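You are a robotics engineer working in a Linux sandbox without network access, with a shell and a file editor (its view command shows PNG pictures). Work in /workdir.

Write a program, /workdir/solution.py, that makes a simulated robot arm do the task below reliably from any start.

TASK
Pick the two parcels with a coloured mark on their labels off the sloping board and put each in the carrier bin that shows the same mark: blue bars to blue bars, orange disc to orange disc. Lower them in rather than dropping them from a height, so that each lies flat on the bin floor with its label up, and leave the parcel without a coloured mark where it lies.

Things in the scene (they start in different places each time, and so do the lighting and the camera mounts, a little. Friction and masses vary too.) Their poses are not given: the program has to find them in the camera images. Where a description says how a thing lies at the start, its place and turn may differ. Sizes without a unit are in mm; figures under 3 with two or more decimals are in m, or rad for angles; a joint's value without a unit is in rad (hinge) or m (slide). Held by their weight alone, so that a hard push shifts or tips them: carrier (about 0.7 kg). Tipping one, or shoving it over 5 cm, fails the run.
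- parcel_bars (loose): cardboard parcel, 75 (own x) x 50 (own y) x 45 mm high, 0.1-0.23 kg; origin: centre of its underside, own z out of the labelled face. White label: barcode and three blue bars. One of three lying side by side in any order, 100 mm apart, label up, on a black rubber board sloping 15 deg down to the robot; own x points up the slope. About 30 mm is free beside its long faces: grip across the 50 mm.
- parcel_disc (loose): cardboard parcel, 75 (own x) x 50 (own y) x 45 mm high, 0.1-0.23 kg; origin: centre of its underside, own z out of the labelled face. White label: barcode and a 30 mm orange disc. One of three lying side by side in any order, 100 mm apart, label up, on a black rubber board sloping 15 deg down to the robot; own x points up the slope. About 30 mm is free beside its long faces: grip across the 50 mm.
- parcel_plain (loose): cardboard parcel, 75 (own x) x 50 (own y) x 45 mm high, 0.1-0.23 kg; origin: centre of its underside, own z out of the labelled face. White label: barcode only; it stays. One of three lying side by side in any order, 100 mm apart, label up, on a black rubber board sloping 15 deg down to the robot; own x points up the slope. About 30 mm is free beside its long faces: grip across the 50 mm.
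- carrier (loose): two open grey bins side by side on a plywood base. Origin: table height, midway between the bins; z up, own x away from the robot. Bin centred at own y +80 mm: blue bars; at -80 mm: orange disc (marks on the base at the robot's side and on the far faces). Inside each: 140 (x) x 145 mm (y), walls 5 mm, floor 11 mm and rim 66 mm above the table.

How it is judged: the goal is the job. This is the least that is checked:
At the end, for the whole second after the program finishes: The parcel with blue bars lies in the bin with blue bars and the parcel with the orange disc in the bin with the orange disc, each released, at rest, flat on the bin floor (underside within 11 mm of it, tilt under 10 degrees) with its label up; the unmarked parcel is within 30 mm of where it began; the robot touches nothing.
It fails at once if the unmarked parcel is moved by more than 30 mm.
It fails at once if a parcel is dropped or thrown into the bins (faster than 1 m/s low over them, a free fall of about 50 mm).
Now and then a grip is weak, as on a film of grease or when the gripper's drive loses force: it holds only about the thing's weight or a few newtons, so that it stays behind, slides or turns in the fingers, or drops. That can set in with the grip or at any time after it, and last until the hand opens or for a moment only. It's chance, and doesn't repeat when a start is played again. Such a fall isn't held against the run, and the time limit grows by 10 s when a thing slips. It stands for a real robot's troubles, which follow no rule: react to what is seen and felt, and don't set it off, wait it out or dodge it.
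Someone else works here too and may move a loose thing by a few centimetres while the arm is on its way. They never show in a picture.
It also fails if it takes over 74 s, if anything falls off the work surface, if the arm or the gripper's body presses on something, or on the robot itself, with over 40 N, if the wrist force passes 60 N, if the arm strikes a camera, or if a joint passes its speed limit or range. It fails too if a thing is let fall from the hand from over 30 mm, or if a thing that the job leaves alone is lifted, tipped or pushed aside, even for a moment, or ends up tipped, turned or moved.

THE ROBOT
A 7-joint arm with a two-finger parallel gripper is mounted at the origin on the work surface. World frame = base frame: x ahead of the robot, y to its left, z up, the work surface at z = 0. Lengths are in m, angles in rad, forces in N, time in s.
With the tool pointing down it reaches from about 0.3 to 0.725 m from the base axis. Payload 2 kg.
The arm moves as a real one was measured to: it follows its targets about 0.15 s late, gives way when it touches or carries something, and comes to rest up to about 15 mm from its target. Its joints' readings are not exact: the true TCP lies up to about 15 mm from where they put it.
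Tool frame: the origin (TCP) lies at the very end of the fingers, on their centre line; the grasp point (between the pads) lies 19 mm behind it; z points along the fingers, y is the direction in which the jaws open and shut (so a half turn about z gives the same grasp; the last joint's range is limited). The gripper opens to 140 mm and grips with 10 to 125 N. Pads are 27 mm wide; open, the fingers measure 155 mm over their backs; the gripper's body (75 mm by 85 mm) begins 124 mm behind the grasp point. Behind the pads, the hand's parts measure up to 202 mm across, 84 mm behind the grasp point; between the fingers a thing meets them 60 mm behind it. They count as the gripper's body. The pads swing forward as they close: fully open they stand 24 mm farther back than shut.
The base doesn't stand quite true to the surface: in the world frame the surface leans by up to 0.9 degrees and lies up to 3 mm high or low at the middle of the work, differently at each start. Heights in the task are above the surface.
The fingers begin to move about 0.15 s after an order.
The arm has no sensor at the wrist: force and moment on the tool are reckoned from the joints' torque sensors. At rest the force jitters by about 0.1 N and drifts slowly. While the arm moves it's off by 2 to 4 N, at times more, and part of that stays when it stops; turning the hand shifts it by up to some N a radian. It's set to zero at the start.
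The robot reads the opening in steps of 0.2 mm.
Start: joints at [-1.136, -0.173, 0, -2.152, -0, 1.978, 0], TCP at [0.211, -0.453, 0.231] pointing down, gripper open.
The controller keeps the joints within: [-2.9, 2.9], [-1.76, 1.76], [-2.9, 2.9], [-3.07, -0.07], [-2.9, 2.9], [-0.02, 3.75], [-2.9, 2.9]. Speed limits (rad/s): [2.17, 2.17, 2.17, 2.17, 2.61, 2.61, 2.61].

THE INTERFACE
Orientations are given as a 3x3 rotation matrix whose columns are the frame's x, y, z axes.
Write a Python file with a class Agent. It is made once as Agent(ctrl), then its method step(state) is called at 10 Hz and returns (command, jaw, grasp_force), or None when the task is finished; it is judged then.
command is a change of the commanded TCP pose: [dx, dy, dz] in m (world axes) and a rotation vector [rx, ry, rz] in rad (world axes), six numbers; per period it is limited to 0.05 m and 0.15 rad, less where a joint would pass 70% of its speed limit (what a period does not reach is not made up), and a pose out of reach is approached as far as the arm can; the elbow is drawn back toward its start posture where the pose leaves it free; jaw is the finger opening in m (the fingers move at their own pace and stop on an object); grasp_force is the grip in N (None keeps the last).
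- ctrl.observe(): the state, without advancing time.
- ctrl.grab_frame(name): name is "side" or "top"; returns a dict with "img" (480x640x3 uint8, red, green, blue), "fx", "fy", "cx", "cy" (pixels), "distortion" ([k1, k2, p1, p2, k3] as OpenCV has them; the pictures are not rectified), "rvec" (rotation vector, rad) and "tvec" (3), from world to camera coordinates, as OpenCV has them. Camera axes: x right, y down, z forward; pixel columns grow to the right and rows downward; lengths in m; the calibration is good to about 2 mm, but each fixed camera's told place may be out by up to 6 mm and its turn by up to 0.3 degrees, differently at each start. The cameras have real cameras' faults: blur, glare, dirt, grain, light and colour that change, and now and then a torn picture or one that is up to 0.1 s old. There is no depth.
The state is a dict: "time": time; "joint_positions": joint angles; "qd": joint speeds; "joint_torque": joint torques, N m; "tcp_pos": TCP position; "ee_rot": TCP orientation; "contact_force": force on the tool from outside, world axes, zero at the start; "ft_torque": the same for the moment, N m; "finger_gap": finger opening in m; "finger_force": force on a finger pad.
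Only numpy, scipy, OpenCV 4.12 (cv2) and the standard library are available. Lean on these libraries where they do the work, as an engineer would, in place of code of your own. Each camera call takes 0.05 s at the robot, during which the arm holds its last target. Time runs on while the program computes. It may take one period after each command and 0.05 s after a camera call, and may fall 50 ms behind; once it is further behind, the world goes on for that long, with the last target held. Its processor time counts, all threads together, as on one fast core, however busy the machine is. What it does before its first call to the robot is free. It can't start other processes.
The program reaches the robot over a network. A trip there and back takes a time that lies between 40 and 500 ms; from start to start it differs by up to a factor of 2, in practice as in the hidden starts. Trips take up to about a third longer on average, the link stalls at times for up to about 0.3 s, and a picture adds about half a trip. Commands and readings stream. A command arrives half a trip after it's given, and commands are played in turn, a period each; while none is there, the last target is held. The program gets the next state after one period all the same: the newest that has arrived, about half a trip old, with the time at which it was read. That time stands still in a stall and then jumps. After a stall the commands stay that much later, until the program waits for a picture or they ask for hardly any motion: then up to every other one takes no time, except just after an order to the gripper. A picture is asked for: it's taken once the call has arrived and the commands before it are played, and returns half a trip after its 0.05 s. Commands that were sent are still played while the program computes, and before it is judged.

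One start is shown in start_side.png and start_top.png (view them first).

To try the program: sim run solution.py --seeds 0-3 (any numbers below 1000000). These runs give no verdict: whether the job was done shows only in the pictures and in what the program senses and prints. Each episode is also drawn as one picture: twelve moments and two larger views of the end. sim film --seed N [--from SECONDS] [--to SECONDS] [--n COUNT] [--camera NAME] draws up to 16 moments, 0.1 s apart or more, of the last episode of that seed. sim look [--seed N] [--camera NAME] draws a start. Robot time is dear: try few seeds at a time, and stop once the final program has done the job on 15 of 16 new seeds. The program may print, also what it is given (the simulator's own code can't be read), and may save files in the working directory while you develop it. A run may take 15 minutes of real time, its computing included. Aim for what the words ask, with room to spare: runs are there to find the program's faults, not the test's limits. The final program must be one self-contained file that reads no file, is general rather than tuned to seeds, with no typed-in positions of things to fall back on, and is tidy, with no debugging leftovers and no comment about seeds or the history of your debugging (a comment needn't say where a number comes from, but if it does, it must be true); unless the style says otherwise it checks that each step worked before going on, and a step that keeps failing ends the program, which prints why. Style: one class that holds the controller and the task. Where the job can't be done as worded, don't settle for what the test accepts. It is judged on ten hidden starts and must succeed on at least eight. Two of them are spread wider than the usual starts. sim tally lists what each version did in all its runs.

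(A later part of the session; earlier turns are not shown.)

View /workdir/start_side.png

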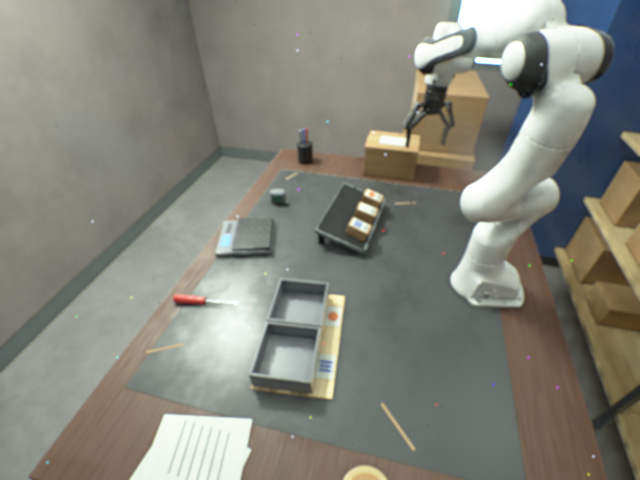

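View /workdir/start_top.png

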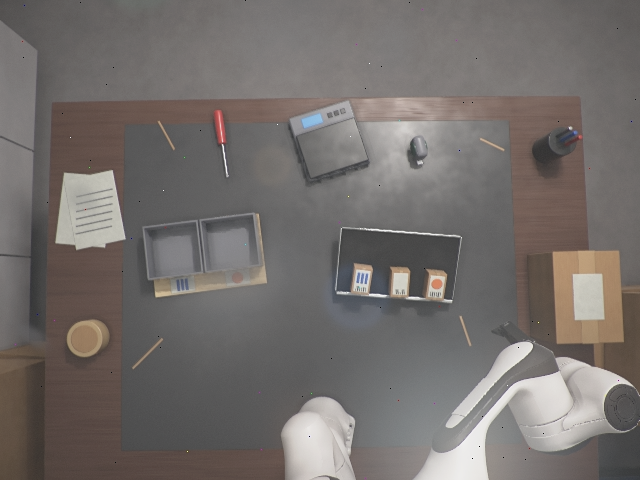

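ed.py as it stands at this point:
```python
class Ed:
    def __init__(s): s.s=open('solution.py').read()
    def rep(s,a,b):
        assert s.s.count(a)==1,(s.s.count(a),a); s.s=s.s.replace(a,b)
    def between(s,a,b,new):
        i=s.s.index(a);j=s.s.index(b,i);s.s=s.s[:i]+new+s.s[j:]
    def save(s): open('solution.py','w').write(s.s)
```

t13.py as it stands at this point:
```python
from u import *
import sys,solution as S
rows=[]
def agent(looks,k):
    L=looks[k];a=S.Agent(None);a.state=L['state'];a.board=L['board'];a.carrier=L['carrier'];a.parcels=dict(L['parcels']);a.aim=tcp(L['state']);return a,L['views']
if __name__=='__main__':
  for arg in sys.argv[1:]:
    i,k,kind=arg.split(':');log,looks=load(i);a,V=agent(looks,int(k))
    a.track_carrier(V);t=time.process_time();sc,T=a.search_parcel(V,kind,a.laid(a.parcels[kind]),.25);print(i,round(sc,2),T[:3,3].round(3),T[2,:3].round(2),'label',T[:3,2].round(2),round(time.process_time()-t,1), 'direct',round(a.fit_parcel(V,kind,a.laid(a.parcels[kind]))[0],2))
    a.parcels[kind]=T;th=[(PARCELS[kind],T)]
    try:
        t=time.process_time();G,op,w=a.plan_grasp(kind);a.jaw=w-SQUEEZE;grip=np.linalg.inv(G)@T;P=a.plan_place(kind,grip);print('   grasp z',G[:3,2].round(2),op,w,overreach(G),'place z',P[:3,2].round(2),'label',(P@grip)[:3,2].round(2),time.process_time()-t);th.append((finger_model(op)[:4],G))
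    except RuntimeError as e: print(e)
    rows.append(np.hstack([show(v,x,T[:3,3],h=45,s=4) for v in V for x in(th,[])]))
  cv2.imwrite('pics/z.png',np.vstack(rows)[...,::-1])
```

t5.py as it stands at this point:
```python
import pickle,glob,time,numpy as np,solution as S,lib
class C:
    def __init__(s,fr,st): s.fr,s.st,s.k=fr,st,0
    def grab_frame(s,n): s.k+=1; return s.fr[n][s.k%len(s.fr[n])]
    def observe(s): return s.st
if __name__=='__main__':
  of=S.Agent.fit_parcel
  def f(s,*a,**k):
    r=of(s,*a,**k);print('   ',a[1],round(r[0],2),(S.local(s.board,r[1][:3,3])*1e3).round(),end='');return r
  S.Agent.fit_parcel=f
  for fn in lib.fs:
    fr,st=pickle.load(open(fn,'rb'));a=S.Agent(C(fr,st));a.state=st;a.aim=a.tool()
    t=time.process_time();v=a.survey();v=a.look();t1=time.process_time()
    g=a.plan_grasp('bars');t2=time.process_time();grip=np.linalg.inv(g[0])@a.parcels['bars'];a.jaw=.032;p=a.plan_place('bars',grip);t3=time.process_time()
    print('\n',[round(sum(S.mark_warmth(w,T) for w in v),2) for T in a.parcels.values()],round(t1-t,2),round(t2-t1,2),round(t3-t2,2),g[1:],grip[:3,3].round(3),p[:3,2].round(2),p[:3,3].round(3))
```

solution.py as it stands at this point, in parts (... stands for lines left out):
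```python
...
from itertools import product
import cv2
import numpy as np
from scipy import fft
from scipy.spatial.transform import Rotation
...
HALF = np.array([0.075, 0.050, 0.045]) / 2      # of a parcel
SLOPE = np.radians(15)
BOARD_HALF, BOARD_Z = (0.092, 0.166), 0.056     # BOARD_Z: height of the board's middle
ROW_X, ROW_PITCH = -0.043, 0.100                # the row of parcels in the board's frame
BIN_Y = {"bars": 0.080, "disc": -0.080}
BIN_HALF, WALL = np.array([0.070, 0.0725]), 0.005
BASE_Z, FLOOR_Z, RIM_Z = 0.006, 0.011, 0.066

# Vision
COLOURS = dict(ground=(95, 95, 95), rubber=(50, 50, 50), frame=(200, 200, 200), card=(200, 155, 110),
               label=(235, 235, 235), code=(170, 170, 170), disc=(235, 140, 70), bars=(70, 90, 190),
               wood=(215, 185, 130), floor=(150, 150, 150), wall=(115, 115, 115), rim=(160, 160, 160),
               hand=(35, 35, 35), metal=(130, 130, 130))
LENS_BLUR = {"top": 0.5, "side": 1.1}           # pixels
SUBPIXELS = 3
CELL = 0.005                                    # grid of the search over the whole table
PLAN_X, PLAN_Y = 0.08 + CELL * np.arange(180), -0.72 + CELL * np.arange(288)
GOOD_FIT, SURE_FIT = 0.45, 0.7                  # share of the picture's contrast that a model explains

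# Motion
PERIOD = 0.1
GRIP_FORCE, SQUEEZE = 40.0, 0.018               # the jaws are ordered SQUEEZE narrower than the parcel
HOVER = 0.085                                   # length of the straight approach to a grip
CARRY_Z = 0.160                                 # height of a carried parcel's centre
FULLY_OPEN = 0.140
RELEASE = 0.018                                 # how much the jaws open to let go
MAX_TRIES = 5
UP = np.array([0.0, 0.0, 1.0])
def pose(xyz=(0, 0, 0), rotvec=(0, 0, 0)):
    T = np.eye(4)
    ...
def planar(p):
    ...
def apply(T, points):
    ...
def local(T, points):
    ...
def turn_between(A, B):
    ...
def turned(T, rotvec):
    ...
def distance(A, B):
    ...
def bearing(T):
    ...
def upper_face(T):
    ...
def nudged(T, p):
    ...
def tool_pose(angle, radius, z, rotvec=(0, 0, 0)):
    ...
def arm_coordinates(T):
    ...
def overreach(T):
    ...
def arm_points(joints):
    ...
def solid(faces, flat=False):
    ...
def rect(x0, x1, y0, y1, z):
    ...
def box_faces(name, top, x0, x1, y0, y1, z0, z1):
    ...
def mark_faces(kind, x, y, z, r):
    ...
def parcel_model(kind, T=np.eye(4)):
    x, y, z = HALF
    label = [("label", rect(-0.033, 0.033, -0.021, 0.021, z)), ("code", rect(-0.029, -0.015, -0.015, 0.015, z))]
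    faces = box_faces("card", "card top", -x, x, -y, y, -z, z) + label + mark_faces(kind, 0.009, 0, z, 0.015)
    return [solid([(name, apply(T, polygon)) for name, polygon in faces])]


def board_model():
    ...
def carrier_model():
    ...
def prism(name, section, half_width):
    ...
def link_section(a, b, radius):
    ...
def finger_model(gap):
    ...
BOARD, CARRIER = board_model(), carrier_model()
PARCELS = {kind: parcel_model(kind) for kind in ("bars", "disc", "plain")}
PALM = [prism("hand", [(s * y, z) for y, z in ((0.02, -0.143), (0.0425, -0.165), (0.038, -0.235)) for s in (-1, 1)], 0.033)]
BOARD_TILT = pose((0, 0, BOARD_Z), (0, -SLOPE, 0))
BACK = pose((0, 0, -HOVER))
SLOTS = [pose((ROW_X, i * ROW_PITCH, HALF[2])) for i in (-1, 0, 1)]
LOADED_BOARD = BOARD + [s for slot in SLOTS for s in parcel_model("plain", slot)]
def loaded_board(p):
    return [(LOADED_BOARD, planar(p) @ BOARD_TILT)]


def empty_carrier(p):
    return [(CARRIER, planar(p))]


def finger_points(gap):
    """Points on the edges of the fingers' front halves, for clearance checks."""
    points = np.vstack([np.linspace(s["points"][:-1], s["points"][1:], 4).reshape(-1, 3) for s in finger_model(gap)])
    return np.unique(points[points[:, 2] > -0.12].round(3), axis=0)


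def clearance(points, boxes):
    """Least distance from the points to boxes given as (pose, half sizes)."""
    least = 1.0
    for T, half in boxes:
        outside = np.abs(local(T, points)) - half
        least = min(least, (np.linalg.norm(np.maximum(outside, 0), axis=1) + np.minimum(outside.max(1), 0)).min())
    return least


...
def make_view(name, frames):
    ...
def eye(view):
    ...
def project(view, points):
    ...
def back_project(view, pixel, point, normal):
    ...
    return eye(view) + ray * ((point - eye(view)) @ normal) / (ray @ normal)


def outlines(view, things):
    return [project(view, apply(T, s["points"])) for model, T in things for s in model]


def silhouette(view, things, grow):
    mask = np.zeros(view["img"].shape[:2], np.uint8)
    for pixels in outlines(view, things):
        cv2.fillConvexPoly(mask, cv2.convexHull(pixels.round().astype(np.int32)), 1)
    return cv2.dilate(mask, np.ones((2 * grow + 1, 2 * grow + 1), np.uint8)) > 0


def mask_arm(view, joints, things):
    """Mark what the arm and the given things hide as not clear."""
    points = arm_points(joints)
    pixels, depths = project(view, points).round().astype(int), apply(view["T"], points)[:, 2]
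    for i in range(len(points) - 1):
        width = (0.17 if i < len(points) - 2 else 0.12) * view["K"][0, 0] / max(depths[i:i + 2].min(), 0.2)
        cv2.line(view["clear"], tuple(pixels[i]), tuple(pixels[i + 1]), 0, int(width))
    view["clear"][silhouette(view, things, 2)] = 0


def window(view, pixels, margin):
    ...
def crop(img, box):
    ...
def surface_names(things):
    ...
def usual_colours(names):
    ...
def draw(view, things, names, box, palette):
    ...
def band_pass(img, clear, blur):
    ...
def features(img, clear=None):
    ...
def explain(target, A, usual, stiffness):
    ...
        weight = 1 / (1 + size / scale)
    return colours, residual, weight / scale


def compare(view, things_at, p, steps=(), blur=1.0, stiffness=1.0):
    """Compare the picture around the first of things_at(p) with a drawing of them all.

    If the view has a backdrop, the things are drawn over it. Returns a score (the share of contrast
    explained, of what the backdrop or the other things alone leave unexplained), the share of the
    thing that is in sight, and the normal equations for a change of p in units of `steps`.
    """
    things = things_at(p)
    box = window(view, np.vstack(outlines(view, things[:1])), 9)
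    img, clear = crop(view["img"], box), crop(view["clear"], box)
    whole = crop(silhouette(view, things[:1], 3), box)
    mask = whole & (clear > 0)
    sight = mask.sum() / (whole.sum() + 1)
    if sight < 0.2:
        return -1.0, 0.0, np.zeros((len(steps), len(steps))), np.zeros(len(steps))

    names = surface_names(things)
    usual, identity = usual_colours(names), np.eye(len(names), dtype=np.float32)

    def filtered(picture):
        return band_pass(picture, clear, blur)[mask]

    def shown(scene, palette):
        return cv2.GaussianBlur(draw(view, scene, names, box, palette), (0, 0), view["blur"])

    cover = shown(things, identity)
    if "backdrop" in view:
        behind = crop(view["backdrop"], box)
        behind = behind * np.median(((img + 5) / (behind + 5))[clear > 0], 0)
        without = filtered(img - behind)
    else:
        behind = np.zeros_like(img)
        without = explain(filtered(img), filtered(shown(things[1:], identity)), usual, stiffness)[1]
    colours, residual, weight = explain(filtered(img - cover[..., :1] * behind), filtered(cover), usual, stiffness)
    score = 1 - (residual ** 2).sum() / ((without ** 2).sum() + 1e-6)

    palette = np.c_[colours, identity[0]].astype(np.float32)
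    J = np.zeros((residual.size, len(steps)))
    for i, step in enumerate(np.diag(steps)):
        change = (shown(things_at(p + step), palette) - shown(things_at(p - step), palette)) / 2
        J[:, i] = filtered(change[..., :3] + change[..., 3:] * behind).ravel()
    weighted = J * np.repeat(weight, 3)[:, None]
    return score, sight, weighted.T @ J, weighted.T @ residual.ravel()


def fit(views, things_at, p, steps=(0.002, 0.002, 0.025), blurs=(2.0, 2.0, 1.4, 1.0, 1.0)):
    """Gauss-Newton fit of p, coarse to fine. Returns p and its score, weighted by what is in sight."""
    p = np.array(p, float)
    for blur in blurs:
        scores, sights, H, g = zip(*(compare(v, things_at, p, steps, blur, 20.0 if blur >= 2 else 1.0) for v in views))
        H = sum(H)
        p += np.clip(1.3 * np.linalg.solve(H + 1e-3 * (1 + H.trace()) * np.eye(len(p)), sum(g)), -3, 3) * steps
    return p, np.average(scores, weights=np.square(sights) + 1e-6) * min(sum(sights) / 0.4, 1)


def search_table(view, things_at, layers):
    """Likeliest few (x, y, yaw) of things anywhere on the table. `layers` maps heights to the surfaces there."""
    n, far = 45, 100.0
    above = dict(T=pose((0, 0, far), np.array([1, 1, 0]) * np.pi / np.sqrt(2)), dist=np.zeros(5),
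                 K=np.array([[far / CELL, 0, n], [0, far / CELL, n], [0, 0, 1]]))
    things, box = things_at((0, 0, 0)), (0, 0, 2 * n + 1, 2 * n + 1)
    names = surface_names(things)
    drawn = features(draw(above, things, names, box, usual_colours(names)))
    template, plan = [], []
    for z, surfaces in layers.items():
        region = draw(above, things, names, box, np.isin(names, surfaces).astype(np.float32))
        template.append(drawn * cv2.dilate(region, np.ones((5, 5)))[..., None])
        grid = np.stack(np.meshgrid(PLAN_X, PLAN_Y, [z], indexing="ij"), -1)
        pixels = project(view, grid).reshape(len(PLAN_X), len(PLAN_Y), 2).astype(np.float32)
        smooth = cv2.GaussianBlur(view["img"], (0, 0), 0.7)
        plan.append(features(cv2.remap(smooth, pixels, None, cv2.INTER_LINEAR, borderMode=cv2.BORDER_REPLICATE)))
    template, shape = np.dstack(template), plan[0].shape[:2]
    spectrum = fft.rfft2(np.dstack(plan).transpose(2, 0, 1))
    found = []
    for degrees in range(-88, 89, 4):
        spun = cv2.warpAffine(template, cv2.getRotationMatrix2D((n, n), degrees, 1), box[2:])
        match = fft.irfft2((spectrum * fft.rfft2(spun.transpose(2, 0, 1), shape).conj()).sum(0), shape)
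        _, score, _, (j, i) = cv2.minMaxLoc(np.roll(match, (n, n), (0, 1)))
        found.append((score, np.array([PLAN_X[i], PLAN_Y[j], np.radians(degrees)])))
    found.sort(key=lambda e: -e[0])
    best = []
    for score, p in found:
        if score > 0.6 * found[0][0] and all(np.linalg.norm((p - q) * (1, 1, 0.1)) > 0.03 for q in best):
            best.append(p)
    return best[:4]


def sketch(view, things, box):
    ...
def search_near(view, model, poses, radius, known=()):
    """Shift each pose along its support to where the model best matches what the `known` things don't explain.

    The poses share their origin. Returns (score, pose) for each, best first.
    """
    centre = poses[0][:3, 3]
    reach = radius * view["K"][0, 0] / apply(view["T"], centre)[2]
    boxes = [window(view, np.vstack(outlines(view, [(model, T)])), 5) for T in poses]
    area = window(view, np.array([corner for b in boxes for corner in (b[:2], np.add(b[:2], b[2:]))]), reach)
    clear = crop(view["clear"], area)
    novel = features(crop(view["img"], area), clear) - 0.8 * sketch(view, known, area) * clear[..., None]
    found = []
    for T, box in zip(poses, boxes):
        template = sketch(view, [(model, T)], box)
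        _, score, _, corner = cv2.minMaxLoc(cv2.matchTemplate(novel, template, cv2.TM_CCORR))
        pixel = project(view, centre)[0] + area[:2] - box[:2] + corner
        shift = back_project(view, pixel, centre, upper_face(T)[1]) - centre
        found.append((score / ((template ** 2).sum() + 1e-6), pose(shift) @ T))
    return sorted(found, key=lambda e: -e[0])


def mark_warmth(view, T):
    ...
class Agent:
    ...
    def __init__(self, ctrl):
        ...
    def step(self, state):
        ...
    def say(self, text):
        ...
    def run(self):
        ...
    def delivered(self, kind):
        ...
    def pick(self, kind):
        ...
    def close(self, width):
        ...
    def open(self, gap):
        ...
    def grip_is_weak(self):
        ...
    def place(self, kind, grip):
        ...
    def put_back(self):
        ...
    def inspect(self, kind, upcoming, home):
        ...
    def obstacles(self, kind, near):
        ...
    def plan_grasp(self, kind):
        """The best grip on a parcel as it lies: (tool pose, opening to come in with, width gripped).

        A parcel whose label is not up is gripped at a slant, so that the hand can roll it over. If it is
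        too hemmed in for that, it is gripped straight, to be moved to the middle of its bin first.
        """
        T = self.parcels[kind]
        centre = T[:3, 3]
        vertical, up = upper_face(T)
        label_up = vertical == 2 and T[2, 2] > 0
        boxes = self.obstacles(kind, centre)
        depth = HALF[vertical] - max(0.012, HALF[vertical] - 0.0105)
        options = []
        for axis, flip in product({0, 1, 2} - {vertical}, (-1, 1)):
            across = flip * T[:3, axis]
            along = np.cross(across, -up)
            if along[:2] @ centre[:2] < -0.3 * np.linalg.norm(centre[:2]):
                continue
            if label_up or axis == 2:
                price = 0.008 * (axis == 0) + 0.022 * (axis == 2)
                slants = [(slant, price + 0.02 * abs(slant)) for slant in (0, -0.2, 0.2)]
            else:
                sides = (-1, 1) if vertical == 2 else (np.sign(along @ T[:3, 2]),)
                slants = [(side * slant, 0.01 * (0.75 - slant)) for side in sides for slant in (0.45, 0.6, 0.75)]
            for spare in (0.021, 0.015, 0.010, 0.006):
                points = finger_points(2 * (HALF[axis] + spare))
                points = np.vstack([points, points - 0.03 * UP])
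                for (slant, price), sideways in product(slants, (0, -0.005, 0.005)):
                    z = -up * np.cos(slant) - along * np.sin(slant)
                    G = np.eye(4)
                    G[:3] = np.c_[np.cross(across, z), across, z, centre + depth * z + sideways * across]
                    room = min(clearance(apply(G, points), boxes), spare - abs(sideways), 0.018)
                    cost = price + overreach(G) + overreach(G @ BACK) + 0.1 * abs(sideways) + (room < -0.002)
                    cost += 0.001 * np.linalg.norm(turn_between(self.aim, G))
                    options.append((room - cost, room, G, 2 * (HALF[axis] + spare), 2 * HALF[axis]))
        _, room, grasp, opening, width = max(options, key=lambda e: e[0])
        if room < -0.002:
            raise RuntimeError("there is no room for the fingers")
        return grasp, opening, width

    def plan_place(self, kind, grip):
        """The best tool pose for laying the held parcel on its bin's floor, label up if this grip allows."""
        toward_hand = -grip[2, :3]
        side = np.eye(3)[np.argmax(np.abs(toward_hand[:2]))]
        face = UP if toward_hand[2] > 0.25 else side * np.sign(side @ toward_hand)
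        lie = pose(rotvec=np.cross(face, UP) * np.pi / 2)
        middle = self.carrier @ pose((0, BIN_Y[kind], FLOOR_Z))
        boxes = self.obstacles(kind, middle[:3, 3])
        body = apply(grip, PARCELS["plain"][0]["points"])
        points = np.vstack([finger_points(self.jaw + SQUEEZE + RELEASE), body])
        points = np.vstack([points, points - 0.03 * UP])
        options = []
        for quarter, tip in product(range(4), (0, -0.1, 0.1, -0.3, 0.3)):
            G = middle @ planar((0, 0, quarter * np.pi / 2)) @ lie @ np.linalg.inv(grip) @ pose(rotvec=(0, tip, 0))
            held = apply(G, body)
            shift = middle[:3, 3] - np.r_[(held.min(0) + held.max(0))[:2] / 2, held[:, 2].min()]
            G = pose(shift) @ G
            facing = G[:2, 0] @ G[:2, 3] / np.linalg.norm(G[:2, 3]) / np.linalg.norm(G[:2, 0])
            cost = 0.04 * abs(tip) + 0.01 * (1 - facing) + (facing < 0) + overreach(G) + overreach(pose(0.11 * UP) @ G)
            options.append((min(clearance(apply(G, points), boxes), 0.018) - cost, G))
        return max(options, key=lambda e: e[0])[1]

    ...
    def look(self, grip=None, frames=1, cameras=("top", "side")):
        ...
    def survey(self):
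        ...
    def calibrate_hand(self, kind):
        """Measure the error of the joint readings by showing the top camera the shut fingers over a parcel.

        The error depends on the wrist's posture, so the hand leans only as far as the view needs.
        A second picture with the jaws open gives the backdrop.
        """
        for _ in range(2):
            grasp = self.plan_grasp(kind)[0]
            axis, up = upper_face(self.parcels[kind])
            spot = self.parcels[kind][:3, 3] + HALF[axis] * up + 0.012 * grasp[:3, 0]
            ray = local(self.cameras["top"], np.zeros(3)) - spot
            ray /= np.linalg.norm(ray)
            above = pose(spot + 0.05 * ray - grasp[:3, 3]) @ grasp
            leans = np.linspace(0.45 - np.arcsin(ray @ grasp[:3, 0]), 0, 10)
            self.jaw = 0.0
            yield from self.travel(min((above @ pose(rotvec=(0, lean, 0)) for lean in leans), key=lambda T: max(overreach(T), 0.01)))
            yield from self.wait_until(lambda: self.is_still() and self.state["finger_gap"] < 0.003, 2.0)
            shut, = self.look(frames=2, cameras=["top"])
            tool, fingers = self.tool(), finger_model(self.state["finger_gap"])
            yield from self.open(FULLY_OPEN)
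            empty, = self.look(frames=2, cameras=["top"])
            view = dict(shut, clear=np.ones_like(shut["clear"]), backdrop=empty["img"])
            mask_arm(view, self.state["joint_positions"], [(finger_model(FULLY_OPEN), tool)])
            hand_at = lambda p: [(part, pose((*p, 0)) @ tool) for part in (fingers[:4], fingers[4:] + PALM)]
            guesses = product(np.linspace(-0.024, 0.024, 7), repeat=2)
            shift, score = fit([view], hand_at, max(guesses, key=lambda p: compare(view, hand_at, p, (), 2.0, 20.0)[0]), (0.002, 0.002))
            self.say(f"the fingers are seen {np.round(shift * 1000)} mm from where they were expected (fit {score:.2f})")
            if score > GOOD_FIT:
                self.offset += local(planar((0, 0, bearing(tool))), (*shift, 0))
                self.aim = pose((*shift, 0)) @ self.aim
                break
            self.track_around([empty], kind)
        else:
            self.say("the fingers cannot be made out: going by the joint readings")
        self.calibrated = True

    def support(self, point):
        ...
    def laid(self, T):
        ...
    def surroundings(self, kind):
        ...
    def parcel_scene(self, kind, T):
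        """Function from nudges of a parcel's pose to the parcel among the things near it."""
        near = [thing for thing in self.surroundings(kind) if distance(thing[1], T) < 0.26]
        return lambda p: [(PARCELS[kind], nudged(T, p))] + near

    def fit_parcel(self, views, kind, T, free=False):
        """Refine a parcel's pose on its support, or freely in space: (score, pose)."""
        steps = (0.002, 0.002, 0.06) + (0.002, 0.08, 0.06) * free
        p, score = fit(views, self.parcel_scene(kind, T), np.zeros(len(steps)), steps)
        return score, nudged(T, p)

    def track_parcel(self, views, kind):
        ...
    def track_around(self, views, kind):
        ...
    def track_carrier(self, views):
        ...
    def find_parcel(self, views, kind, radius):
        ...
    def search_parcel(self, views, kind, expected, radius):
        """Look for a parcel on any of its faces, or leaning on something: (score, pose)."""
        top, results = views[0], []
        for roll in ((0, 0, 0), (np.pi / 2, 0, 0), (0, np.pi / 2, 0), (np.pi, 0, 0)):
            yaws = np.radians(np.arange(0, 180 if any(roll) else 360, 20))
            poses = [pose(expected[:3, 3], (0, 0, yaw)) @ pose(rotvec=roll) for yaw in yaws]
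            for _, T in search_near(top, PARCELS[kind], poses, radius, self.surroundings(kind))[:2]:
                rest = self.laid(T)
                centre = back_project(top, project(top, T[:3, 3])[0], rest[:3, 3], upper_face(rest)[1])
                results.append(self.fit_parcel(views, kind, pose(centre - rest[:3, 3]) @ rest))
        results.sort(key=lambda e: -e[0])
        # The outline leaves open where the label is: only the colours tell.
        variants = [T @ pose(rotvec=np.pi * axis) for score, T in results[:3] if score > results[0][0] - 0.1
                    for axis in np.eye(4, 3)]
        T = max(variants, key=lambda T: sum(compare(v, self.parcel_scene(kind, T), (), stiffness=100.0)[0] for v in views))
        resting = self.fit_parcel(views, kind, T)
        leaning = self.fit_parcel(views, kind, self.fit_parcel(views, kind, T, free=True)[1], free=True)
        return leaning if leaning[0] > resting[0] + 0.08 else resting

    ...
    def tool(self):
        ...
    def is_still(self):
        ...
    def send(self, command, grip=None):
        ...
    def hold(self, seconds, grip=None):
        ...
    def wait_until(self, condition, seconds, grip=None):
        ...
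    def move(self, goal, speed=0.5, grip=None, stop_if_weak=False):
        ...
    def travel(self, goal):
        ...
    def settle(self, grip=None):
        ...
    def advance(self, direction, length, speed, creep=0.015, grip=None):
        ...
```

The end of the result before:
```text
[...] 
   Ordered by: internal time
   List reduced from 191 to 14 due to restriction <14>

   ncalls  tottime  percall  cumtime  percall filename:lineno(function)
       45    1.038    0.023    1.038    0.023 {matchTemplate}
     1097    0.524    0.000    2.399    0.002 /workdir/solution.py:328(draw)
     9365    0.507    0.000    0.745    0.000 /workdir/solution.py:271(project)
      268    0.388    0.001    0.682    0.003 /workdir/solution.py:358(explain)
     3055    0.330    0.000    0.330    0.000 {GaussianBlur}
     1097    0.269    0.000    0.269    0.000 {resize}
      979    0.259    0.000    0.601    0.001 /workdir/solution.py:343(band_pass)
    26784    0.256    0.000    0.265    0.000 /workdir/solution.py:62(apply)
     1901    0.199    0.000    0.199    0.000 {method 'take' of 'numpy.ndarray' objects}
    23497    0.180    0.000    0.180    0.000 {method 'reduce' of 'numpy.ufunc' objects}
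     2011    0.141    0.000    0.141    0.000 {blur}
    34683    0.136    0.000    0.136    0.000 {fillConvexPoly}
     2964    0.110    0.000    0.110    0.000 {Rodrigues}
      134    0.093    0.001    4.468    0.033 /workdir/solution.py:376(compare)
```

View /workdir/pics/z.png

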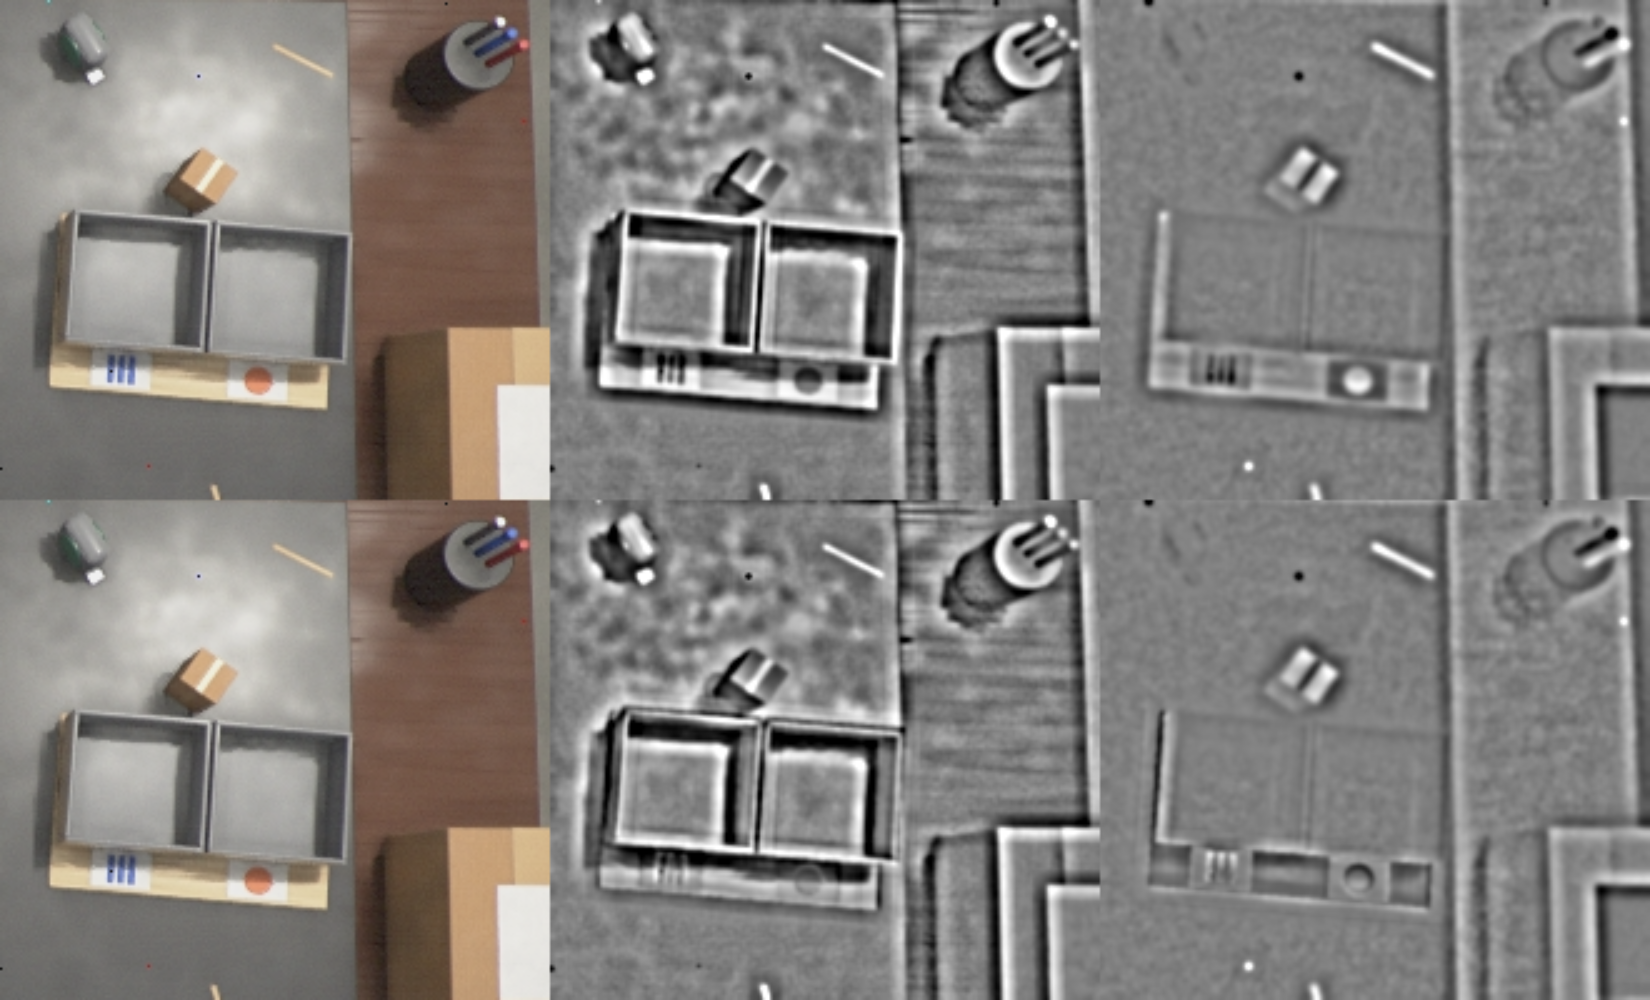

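```bash
cd /workdir; export OPENBLAS_NUM_THREADS=1; python3 - <<'E'
from ed import Ed
e=Ed()
e.rep("hand=(35, 35, 35), metal=(130, 130, 130))","tape=(215, 180, 130), hand=(35, 35, 35), metal=(130, 130, 130))")
e.rep('''    faces = box_faces("card", "card top", -x, x, -y, y, -z, z) + label + mark_faces(kind, 0.009, 0, z, 0.015)
''','''    tape = [face for face in box_faces("tape", "tape top", -x, x, -0.006, 0.006, -z, z) if face[0] in ("tape 0", "tape 2")]
    faces = box_faces("card", "card top", -x, x, -y, y, -z, z) + tape + label + mark_faces(kind, 0.009, 0, z, 0.015)
''')
e.between("def finger_points","def clearance",'''def finger_points(shut, gap):
    """Points filling the space that the fingers' front halves sweep between two openings."""
    back = np.linspace(0, 0.11, 12)
    thickness = np.interp(back, (0, 0.038, 0.078, 0.11), (0.0075, 0.009, 0.031, 0.036))
    return np.array([(x, side * y, -b) for b, t in zip(back, thickness) for y in np.linspace(shut / 2, gap / 2 + t, 7)
                     for x, side in product((-0.0135, 0, 0.0135), (-1, 1))])


''')
e.rep('''                points = finger_points(2 * (HALF[axis] + spare))
                points = np.vstack([points, points - 0.03 * UP])
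''','''                points = finger_points(2 * HALF[axis], 2 * (HALF[axis] + spare))
''')
e.rep('''        points = np.vstack([finger_points(self.jaw + SQUEEZE + RELEASE), body])
        points = np.vstack([points, points - 0.03 * UP])
''','''        points = np.vstack([finger_points(self.jaw + SQUEEZE, self.jaw + SQUEEZE + RELEASE), body])
''')
e.rep("+ (room < -0.002)","+ (room < 0)");e.rep("if room < -0.002:","if room < 0:")
e.rep('''    things = things_at(p)
    box = window(view, np.vstack(outlines(view, things[:1])), 9)
    img, clear = crop(view["img"], box), crop(view["clear"], box)
    whole = crop(silhouette(view, things[:1], 3), box)
''','''    things = things_at(p)
    box = window(view, np.vstack(outlines(view, things[:1])), 9)
    img, clear = crop(view["img"], box), crop(view["clear"], box)
    whole = silhouette(view, things[:1], box, 3)
''')
e.between("def silhouette","def mask_arm",'''def silhouette(view, things, box, grow):
    mask = np.zeros(box[:1:-1], np.uint8)
    for pixels in outlines(view, things):
        cv2.fillConvexPoly(mask, cv2.convexHull((pixels - box[:2]).round().astype(np.int32)), 1)
    return cv2.dilate(mask, np.ones((2 * grow + 1, 2 * grow + 1), np.uint8)) > 0


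''')
e.rep("silhouette(view, things, 2)",'silhouette(view, things, (0, 0, *view["clear"].shape[::-1]), 2)')
e.rep('''    if "backdrop" in view:
        behind = crop(view["backdrop"], box)
        behind = behind * np.median(((img + 5) / (behind + 5))[clear > 0], 0)
        without = filtered(img - behind)
    else:
        behind = np.zeros_like(img)
        without = explain(filtered(img), filtered(shown(things[1:], identity)), usual, stiffness)[1]
    colours, residual, weight = explain(filtered(img - cover[..., :1] * behind), filtered(cover), usual, stiffness)
    score = 1 - (residual ** 2).sum() / ((without ** 2).sum() + 1e-6)

    palette = np.c_[colours, identity[0]].astype(np.float32)
    J = np.zeros((residual.size, len(steps)))
    for i, step in enumerate(np.diag(steps)):
        change = (shown(things_at(p + step), palette) - shown(things_at(p - step), palette)) / 2
        J[:, i] = filtered(change[..., :3] + change[..., 3:] * behind).ravel()
    weighted = J * np.repeat(weight, 3)[:, None]
    return score, sight, weighted.T @ J, weighted.T @ residual.ravel()
''','''    behind = np.zeros_like(img)
    if "backdrop" in view:
        behind = crop(view["backdrop"], box)
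        behind = behind * np.median(((img + 5) / (behind + 5))[clear > 0], 0)
    colours, residual, weight = explain(filtered(img - cover[..., :1] * behind), filtered(cover), usual, stiffness)

    if not len(steps):
        without = filtered(img - behind)
        if "backdrop" not in view and things[1:]:
            without = explain(without, filtered(shown(things[1:], identity)), usual, stiffness)[1]
        return 1 - (residual ** 2).sum() / ((without ** 2).sum() + 1e-6), sight

    palette = np.c_[colours, identity[0]].astype(np.float32)
    changes = [shown(things_at(p + step), palette) - cover @ palette for step in np.diag(steps)]
    J = np.stack([filtered(change[..., :3] + change[..., 3:] * behind).ravel() for change in changes], 1)
    weighted = J * np.repeat(weight, 3)[:, None]
    return weighted.T @ J, weighted.T @ residual.ravel()
''')
e.rep("        return -1.0, 0.0, np.zeros((len(steps), len(steps))), np.zeros(len(steps))","        return (np.zeros((len(steps), len(steps))), np.zeros(len(steps))) if len(steps) else (-1.0, 0.0)")
e.rep('''    If the view has a backdrop, the things are drawn over it. Returns a score (the share of contrast
    explained, of what the backdrop or the other things alone leave unexplained), the share of the
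    thing that is in sight, and the normal equations for a change of p in units of `steps`.
''','''    If the view has a backdrop, the things are drawn over it. With `steps`, returns the normal equations
    for a change of p in those units. Without, returns a score (how much the thing explains of the
    contrast that its background leaves unexplained) and the share of the thing that is in sight.
''')
e.between("def fit(","def search_table",'''def rate(views, things_at, p, blur=1.0, stiffness=1.0):
    """The views' scores, weighted by how much each has in sight."""
    scores, sights = zip(*(compare(view, things_at, p, (), blur, stiffness) for view in views))
    return np.average(scores, weights=np.square(sights) + 1e-6) * np.clip(sum(sights) / 0.4, 0.1, 1)


def fit(views, things_at, p, steps, blurs=(2.0, 2.0, 1.4, 1.0, 1.0)):
    """Gauss-Newton fit of p, coarse to fine. Returns p and its score."""
    p = np.array(p, float)
    for blur in blurs:
        H, g = map(sum, zip(*(compare(view, things_at, p, steps, blur, 20.0 if blur >= 2 else 1.0) for view in views)))
        p += np.clip(1.3 * np.linalg.solve(H + 1e-3 * (1 + H.trace()) * np.eye(len(p)), g), -3, 3) * steps
    return p, rate(views, things_at, p)


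''')
e.rep("compare(view, hand_at, p, (), 2.0, 20.0)[0]","rate([view], hand_at, p, 2.0, 20.0)")
e.rep("sum(compare(v, self.parcel_scene(kind, T), (), stiffness=100.0)[0] for v in views)","rate(views, self.parcel_scene(kind, T), (), stiffness=100.0)")
e.rep('''        _, score, _, corner = cv2.minMaxLoc(cv2.matchTemplate(novel, template, cv2.TM_CCORR))
''','''        weighted = template * np.float32([0.3, 1])  # shadows and glare mostly disturb the brightness
        match = sum(cv2.matchTemplate(novel[..., c], weighted[..., c], cv2.TM_CCORR) for c in range(2))
        _, score, _, corner = cv2.minMaxLoc(match)
''')
e.rep("((template ** 2).sum() + 1e-6)","((template * weighted).sum() + 1e-6)")
e.rep('''        near = [thing for thing in self.surroundings(kind) if distance(thing[1], T) < 0.26]
        return''','''        near = [([s for s in model if clearance(T[None, :3, 3], [(P @ pose(s["centre"]), s["half"])]) < 0.09], P)
                for model, P in self.surroundings(kind)]
        return''')
e.rep('''self.surroundings(kind))[:2]:
                rest''','''self.surroundings(kind))[:2]:
                rest''')
e.rep('''                results.append(self.fit_parcel(views, kind, pose(centre - rest[:3, 3]) @ rest))
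        results.sort(key=lambda e: -e[0])
''','''                guesses.append(pose(centre - rest[:3, 3]) @ rest)
        guesses.sort(key=lambda T: -rate(views, self.parcel_scene(kind, T), (), 2.0, 20.0))
        results = sorted((self.fit_parcel(views, kind, T) for T in guesses[:4]), key=lambda e: -e[0])
''')
e.rep("top, results = views[0], []","top, guesses = views[0], []")
e.rep("for score, T in results[:3] if score > results[0][0] - 0.1","for score, T in results[:2] if score > results[0][0] - 0.1")
e.rep("self.fit_parcel(views, kind, self.fit_parcel(views, kind, T, free=True)[1], free=True)","self.fit_parcel(views, kind, resting[1], free=True)")
e.rep("p, score = fit(views, self.parcel_scene(kind, T), np.zeros(len(steps)), steps)","p, score = fit(views, self.parcel_scene(kind, T), np.zeros(len(steps)), steps, (2.0, 2.0) * free + BLURS)")
e.rep("blurs=(2.0, 2.0, 1.4, 1.0, 1.0)","blurs=BLURS")
e.rep("SUBPIXELS = 3\n","BLURS = (2.0, 2.0, 1.4, 1.0, 1.0)               # smoothing at each step of a fit\nSUBPIXELS = 3\n")
e.save()
E
python3 t13.py 955719:4:bars 069955:4:disc 059861:4:bars 782927:4:disc; python3 t5.py | cut -c1-130
cat > t15.py <<'E'
# replay of all saved looks: tracking scores, from displaced priors too
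from t13 import *
rng=np.random.default_rng(0)
for i in '746919 762732 650151 662705 912144 066309 407240 858205'.split():
    log,looks=load(i);out=[]
    for k,L in enumerate(looks[:-1]):
        if len(L['views'])<2 or L['board'] is None: continue
        a,V=agent(looks,k);T=tcp(L['state']);a.held=L['held']
        if T[2,3]>.2: continue
        if a.held:
            a.track_carrier(V);ref=a.carrier;d=rng.normal(size=2);d*=.04/np.linalg.norm(d);a.carrier=nudged(ref,[*d,rng.uniform(-.15,.15)])
            ok=a.track_carrier(V);out.append('C%d:%.0f/%.0f'%(ok,1e3*distance(ref,a.carrier),np.degrees(np.linalg.norm(turn_between(ref,a.carrier)))))
        else:
            kind=min(BIN_Y,key=lambda q:distance(a.parcels[q],T));a.track_parcel(V,kind);ref=a.parcels[kind];sc=a.fit_parcel(V,kind,ref)[0]
            d=rng.normal(size=2);d*=.03/np.linalg.norm(d);a.parcels[kind]=nudged(ref,[*d,rng.uniform(-.25,.25)])
            ok=a.track_parcel(V,kind);out.append('P%d(%.2f):%.0f/%.0f'%(ok,sc,1e3*distance(ref,a.parcels[kind]),np.degrees(np.linalg.norm(turn_between(ref,a.parcels[kind])))))
    print(i,*out)
E
python3 t15.py
```

View /workdir/pics/z.png

```text
955719 0.77 [0.559 0.27  0.036] [ 0. -1.  0.] label [0.77 0.64 0.  ] 1.1 direct 0.12
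   grasp z [ 0. -0. -1.] 0.056999999999999995 0.045 0.0 place z [ 0.  0. -1.] label [0.21 0.98 0.  ] 0.10630789899999993
069955 0.78 [ 0.641 -0.377  0.038] [ 1. -0. -0.] label [ 0.81 -0.59 -0.  ] 1.0 direct -0.11
   grasp z [-0.  0. -1.] 0.056999999999999995 0.045 0.0 place z [-0. -0. -1.] label [-0.06 -1.    0.  ] 0.09146960899999979
059861 0.89 [ 0.66  -0.027  0.022] [0. 0. 1.] label [0. 0. 1.] 0.7 direct 0.19
   grasp z [-0.  0. -1.] 0.092 0.05 0.0 place z [ 0.  0. -1.] label [0. 0. 1.] 0.04927845799999986
782927 0.83 [0.621 0.286 0.034] [0. 0. 1.] label [0. 0. 1.] 1.3 direct 0.09
   grasp z [-0.  0. -1.] 0.07 0.05 0.0 place z [ 0.  0. -1.] label [0. 0. 1.] 0.08420320899999911
    bars 0.85 [-43.   2.  22.]    plain 0.87 [-43. 103.  22.]    disc 0.83 [ -43. -102.   22.]
 [np.float32(-0.15), np.float32(0.01), np.float32(0.48)] 1.27 0.04 0.02 (np.float64(0.092), np.float64(0.05)) [ 0.    -0.    -0.01
    bars 0.89 [-43. 103.  23.]    plain 0.9 [ -43. -102.   22.]    disc 0.91 [-43.  -2.  23.]
 [np.float32(-0.23), np.float32(0.02), np.float32(0.49)] 1.38 0.04 0.02 (np.float64(0.092), np.float64(0.05)) [ 0.     0.    -0.01
    bars 0.89 [-44.  -0.  23.]    plain 0.88 [ -44. -100.   22.]    disc 0.91 [-44. 101.  22.]
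 [np.float32(-0.28), np.float32(0.02), np.float32(0.64)] 1.21 0.04 0.02 (np.float64(0.092), np.float64(0.05)) [ 0.   -0.   -0.01] 
    bars 0.91 [-43.   5.  22.]    plain 0.92 [-43. 103.  22.]    disc 0.91 [ -42. -104.   23.]
 [np.float32(-0.11), np.float32(0.12), np.float32(0.73)] 1.18 0.04 0.02 (np.float64(0.092), np.float64(0.05)) [ 0.   -0.   -0.01] 
    bars 0.95 [-44.  98.  22.]    plain 0.94 [-44.   3.  23.]    disc 0.95 [-44. -98.  22.]
 [np.float32(-0.15), np.float32(0.1), np.float32(0.71)] 1.68 0.05 0.02 (np.float64(0.092), np.float64(0.05)) [ 0.     0.005 -0.011
    bars 0.88 [-43. -98.  22.]    plain 0.91 [-43.   3.  22.]    disc 0.93 [-44.  99.  22.]
 [np.float32(-0.18), np.float32(0.0), np.float32(0.38)] 1.18 0.04 0.02 (np.float64(0.092), np.float64(0.05)) [ 0.   -0.   -0.01] [
    bars 0.86 [-43.   4.  23.]    plain 0.88 [-42. -96.  23.]    disc 0.9 [-43.  94.  22.]    disc 0.89 [-43.  94.  23.]
 [np.float32(-0.16), np.float32(0.07), np.float32(0.62)] 1.24 0.04 0.02 (np.float64(0.08), np.float64(0.05)) [ 0.    0.   -0.01] [
    bars 0.84 [-43.   4.  22.]    plain 0.75 [-43. -99.  22.]    disc 0.82 [-43.  97.  23.]
 [np.float32(-0.16), np.float32(0.03), np.float32(0.51)] 1.14 0.06 0.02 (np.float64(0.092), np.float64(0.05)) [ 0.    -0.005 -0.01
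    bars 0.92 [-45.  97.  23.]    plain 0.9 [-44.  -0.  23.]    disc 0.92 [-44. -98.  22.]
 [np.float32(-0.23), np.float32(0.01), np.float32(0.54)] 1.14 0.05 0.02 (np.float64(0.092), np.float64(0.05)) [ 0.     0.    -0.01
    bars 0.92 [-44.   6.  23.]    plain 0.92 [ -44. -102.   23.]    disc 0.91 [-43. 100.  22.]
 [np.float32(-0.16), np.float32(0.01), np.float32(0.42)] 1.36 0.04 0.02 (np.float64(0.092), np.float64(0.05)) [ 0.    -0.005 -0.01
    bars 0.92 [-43.   2.  23.]    plain 0.93 [-43. 102.  23.]    disc 0.87 [ -43. -105.   23.]
 [np.float32(-0.18), np.float32(0.04), np.float32(0.49)] 1.31 0.04 0.02 (np.float64(0.092), np.float64(0.05)) [ 0.     0.    -0.01
    bars 0.84 [-44. -95.  22.]    bars 0.83 [-44. -95.  22.]    plain 0.87 [-43.  99.  23.]    disc 0.88 [-43.  -3.  22.]
 [np.float32(-0.09), np.float32(0.04), np.float32(0.34)] 1.47 0.05 0.02 (np.float64(0.092), np.float64(0.05)) [-0.    -0.005 -0.01
746919 P1(0.83):0/0 C1:1/1 P1(0.78):0/0 P0(0.78):30/14 C1:0/0
762732 P1(0.82):0/0 C0:40/8 P1(0.91):0/0 P1(0.91):0/0 C1:0/0
650151 P1(0.85):0/0 C1:0/0 P1(0.86):0/0 P1(0.87):1/0 C1:0/0
662705 P1(0.89):0/0 C1:0/0 P1(0.90):1/0 P1(0.91):0/0 C0:40/8
912144 P1(0.65):0/0 C1:1/0 C1:1/0 P1(0.68):1/1 P1(0.61):0/0 C1:3/1
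066309 P1(0.85):0/0 C1:0/0 C1:0/0 P1(0.89):0/0 P1(0.88):1/0 C1:2/1
407240 P0(0.75):30/11 C1:0/0 P1(0.83):0/0 P1(0.87):0/0 C1:0/0
858205 P1(0.69):1/1 C1:2/0 P1(0.78):0/0 P1(0.68):0/0 C1:1/0
```

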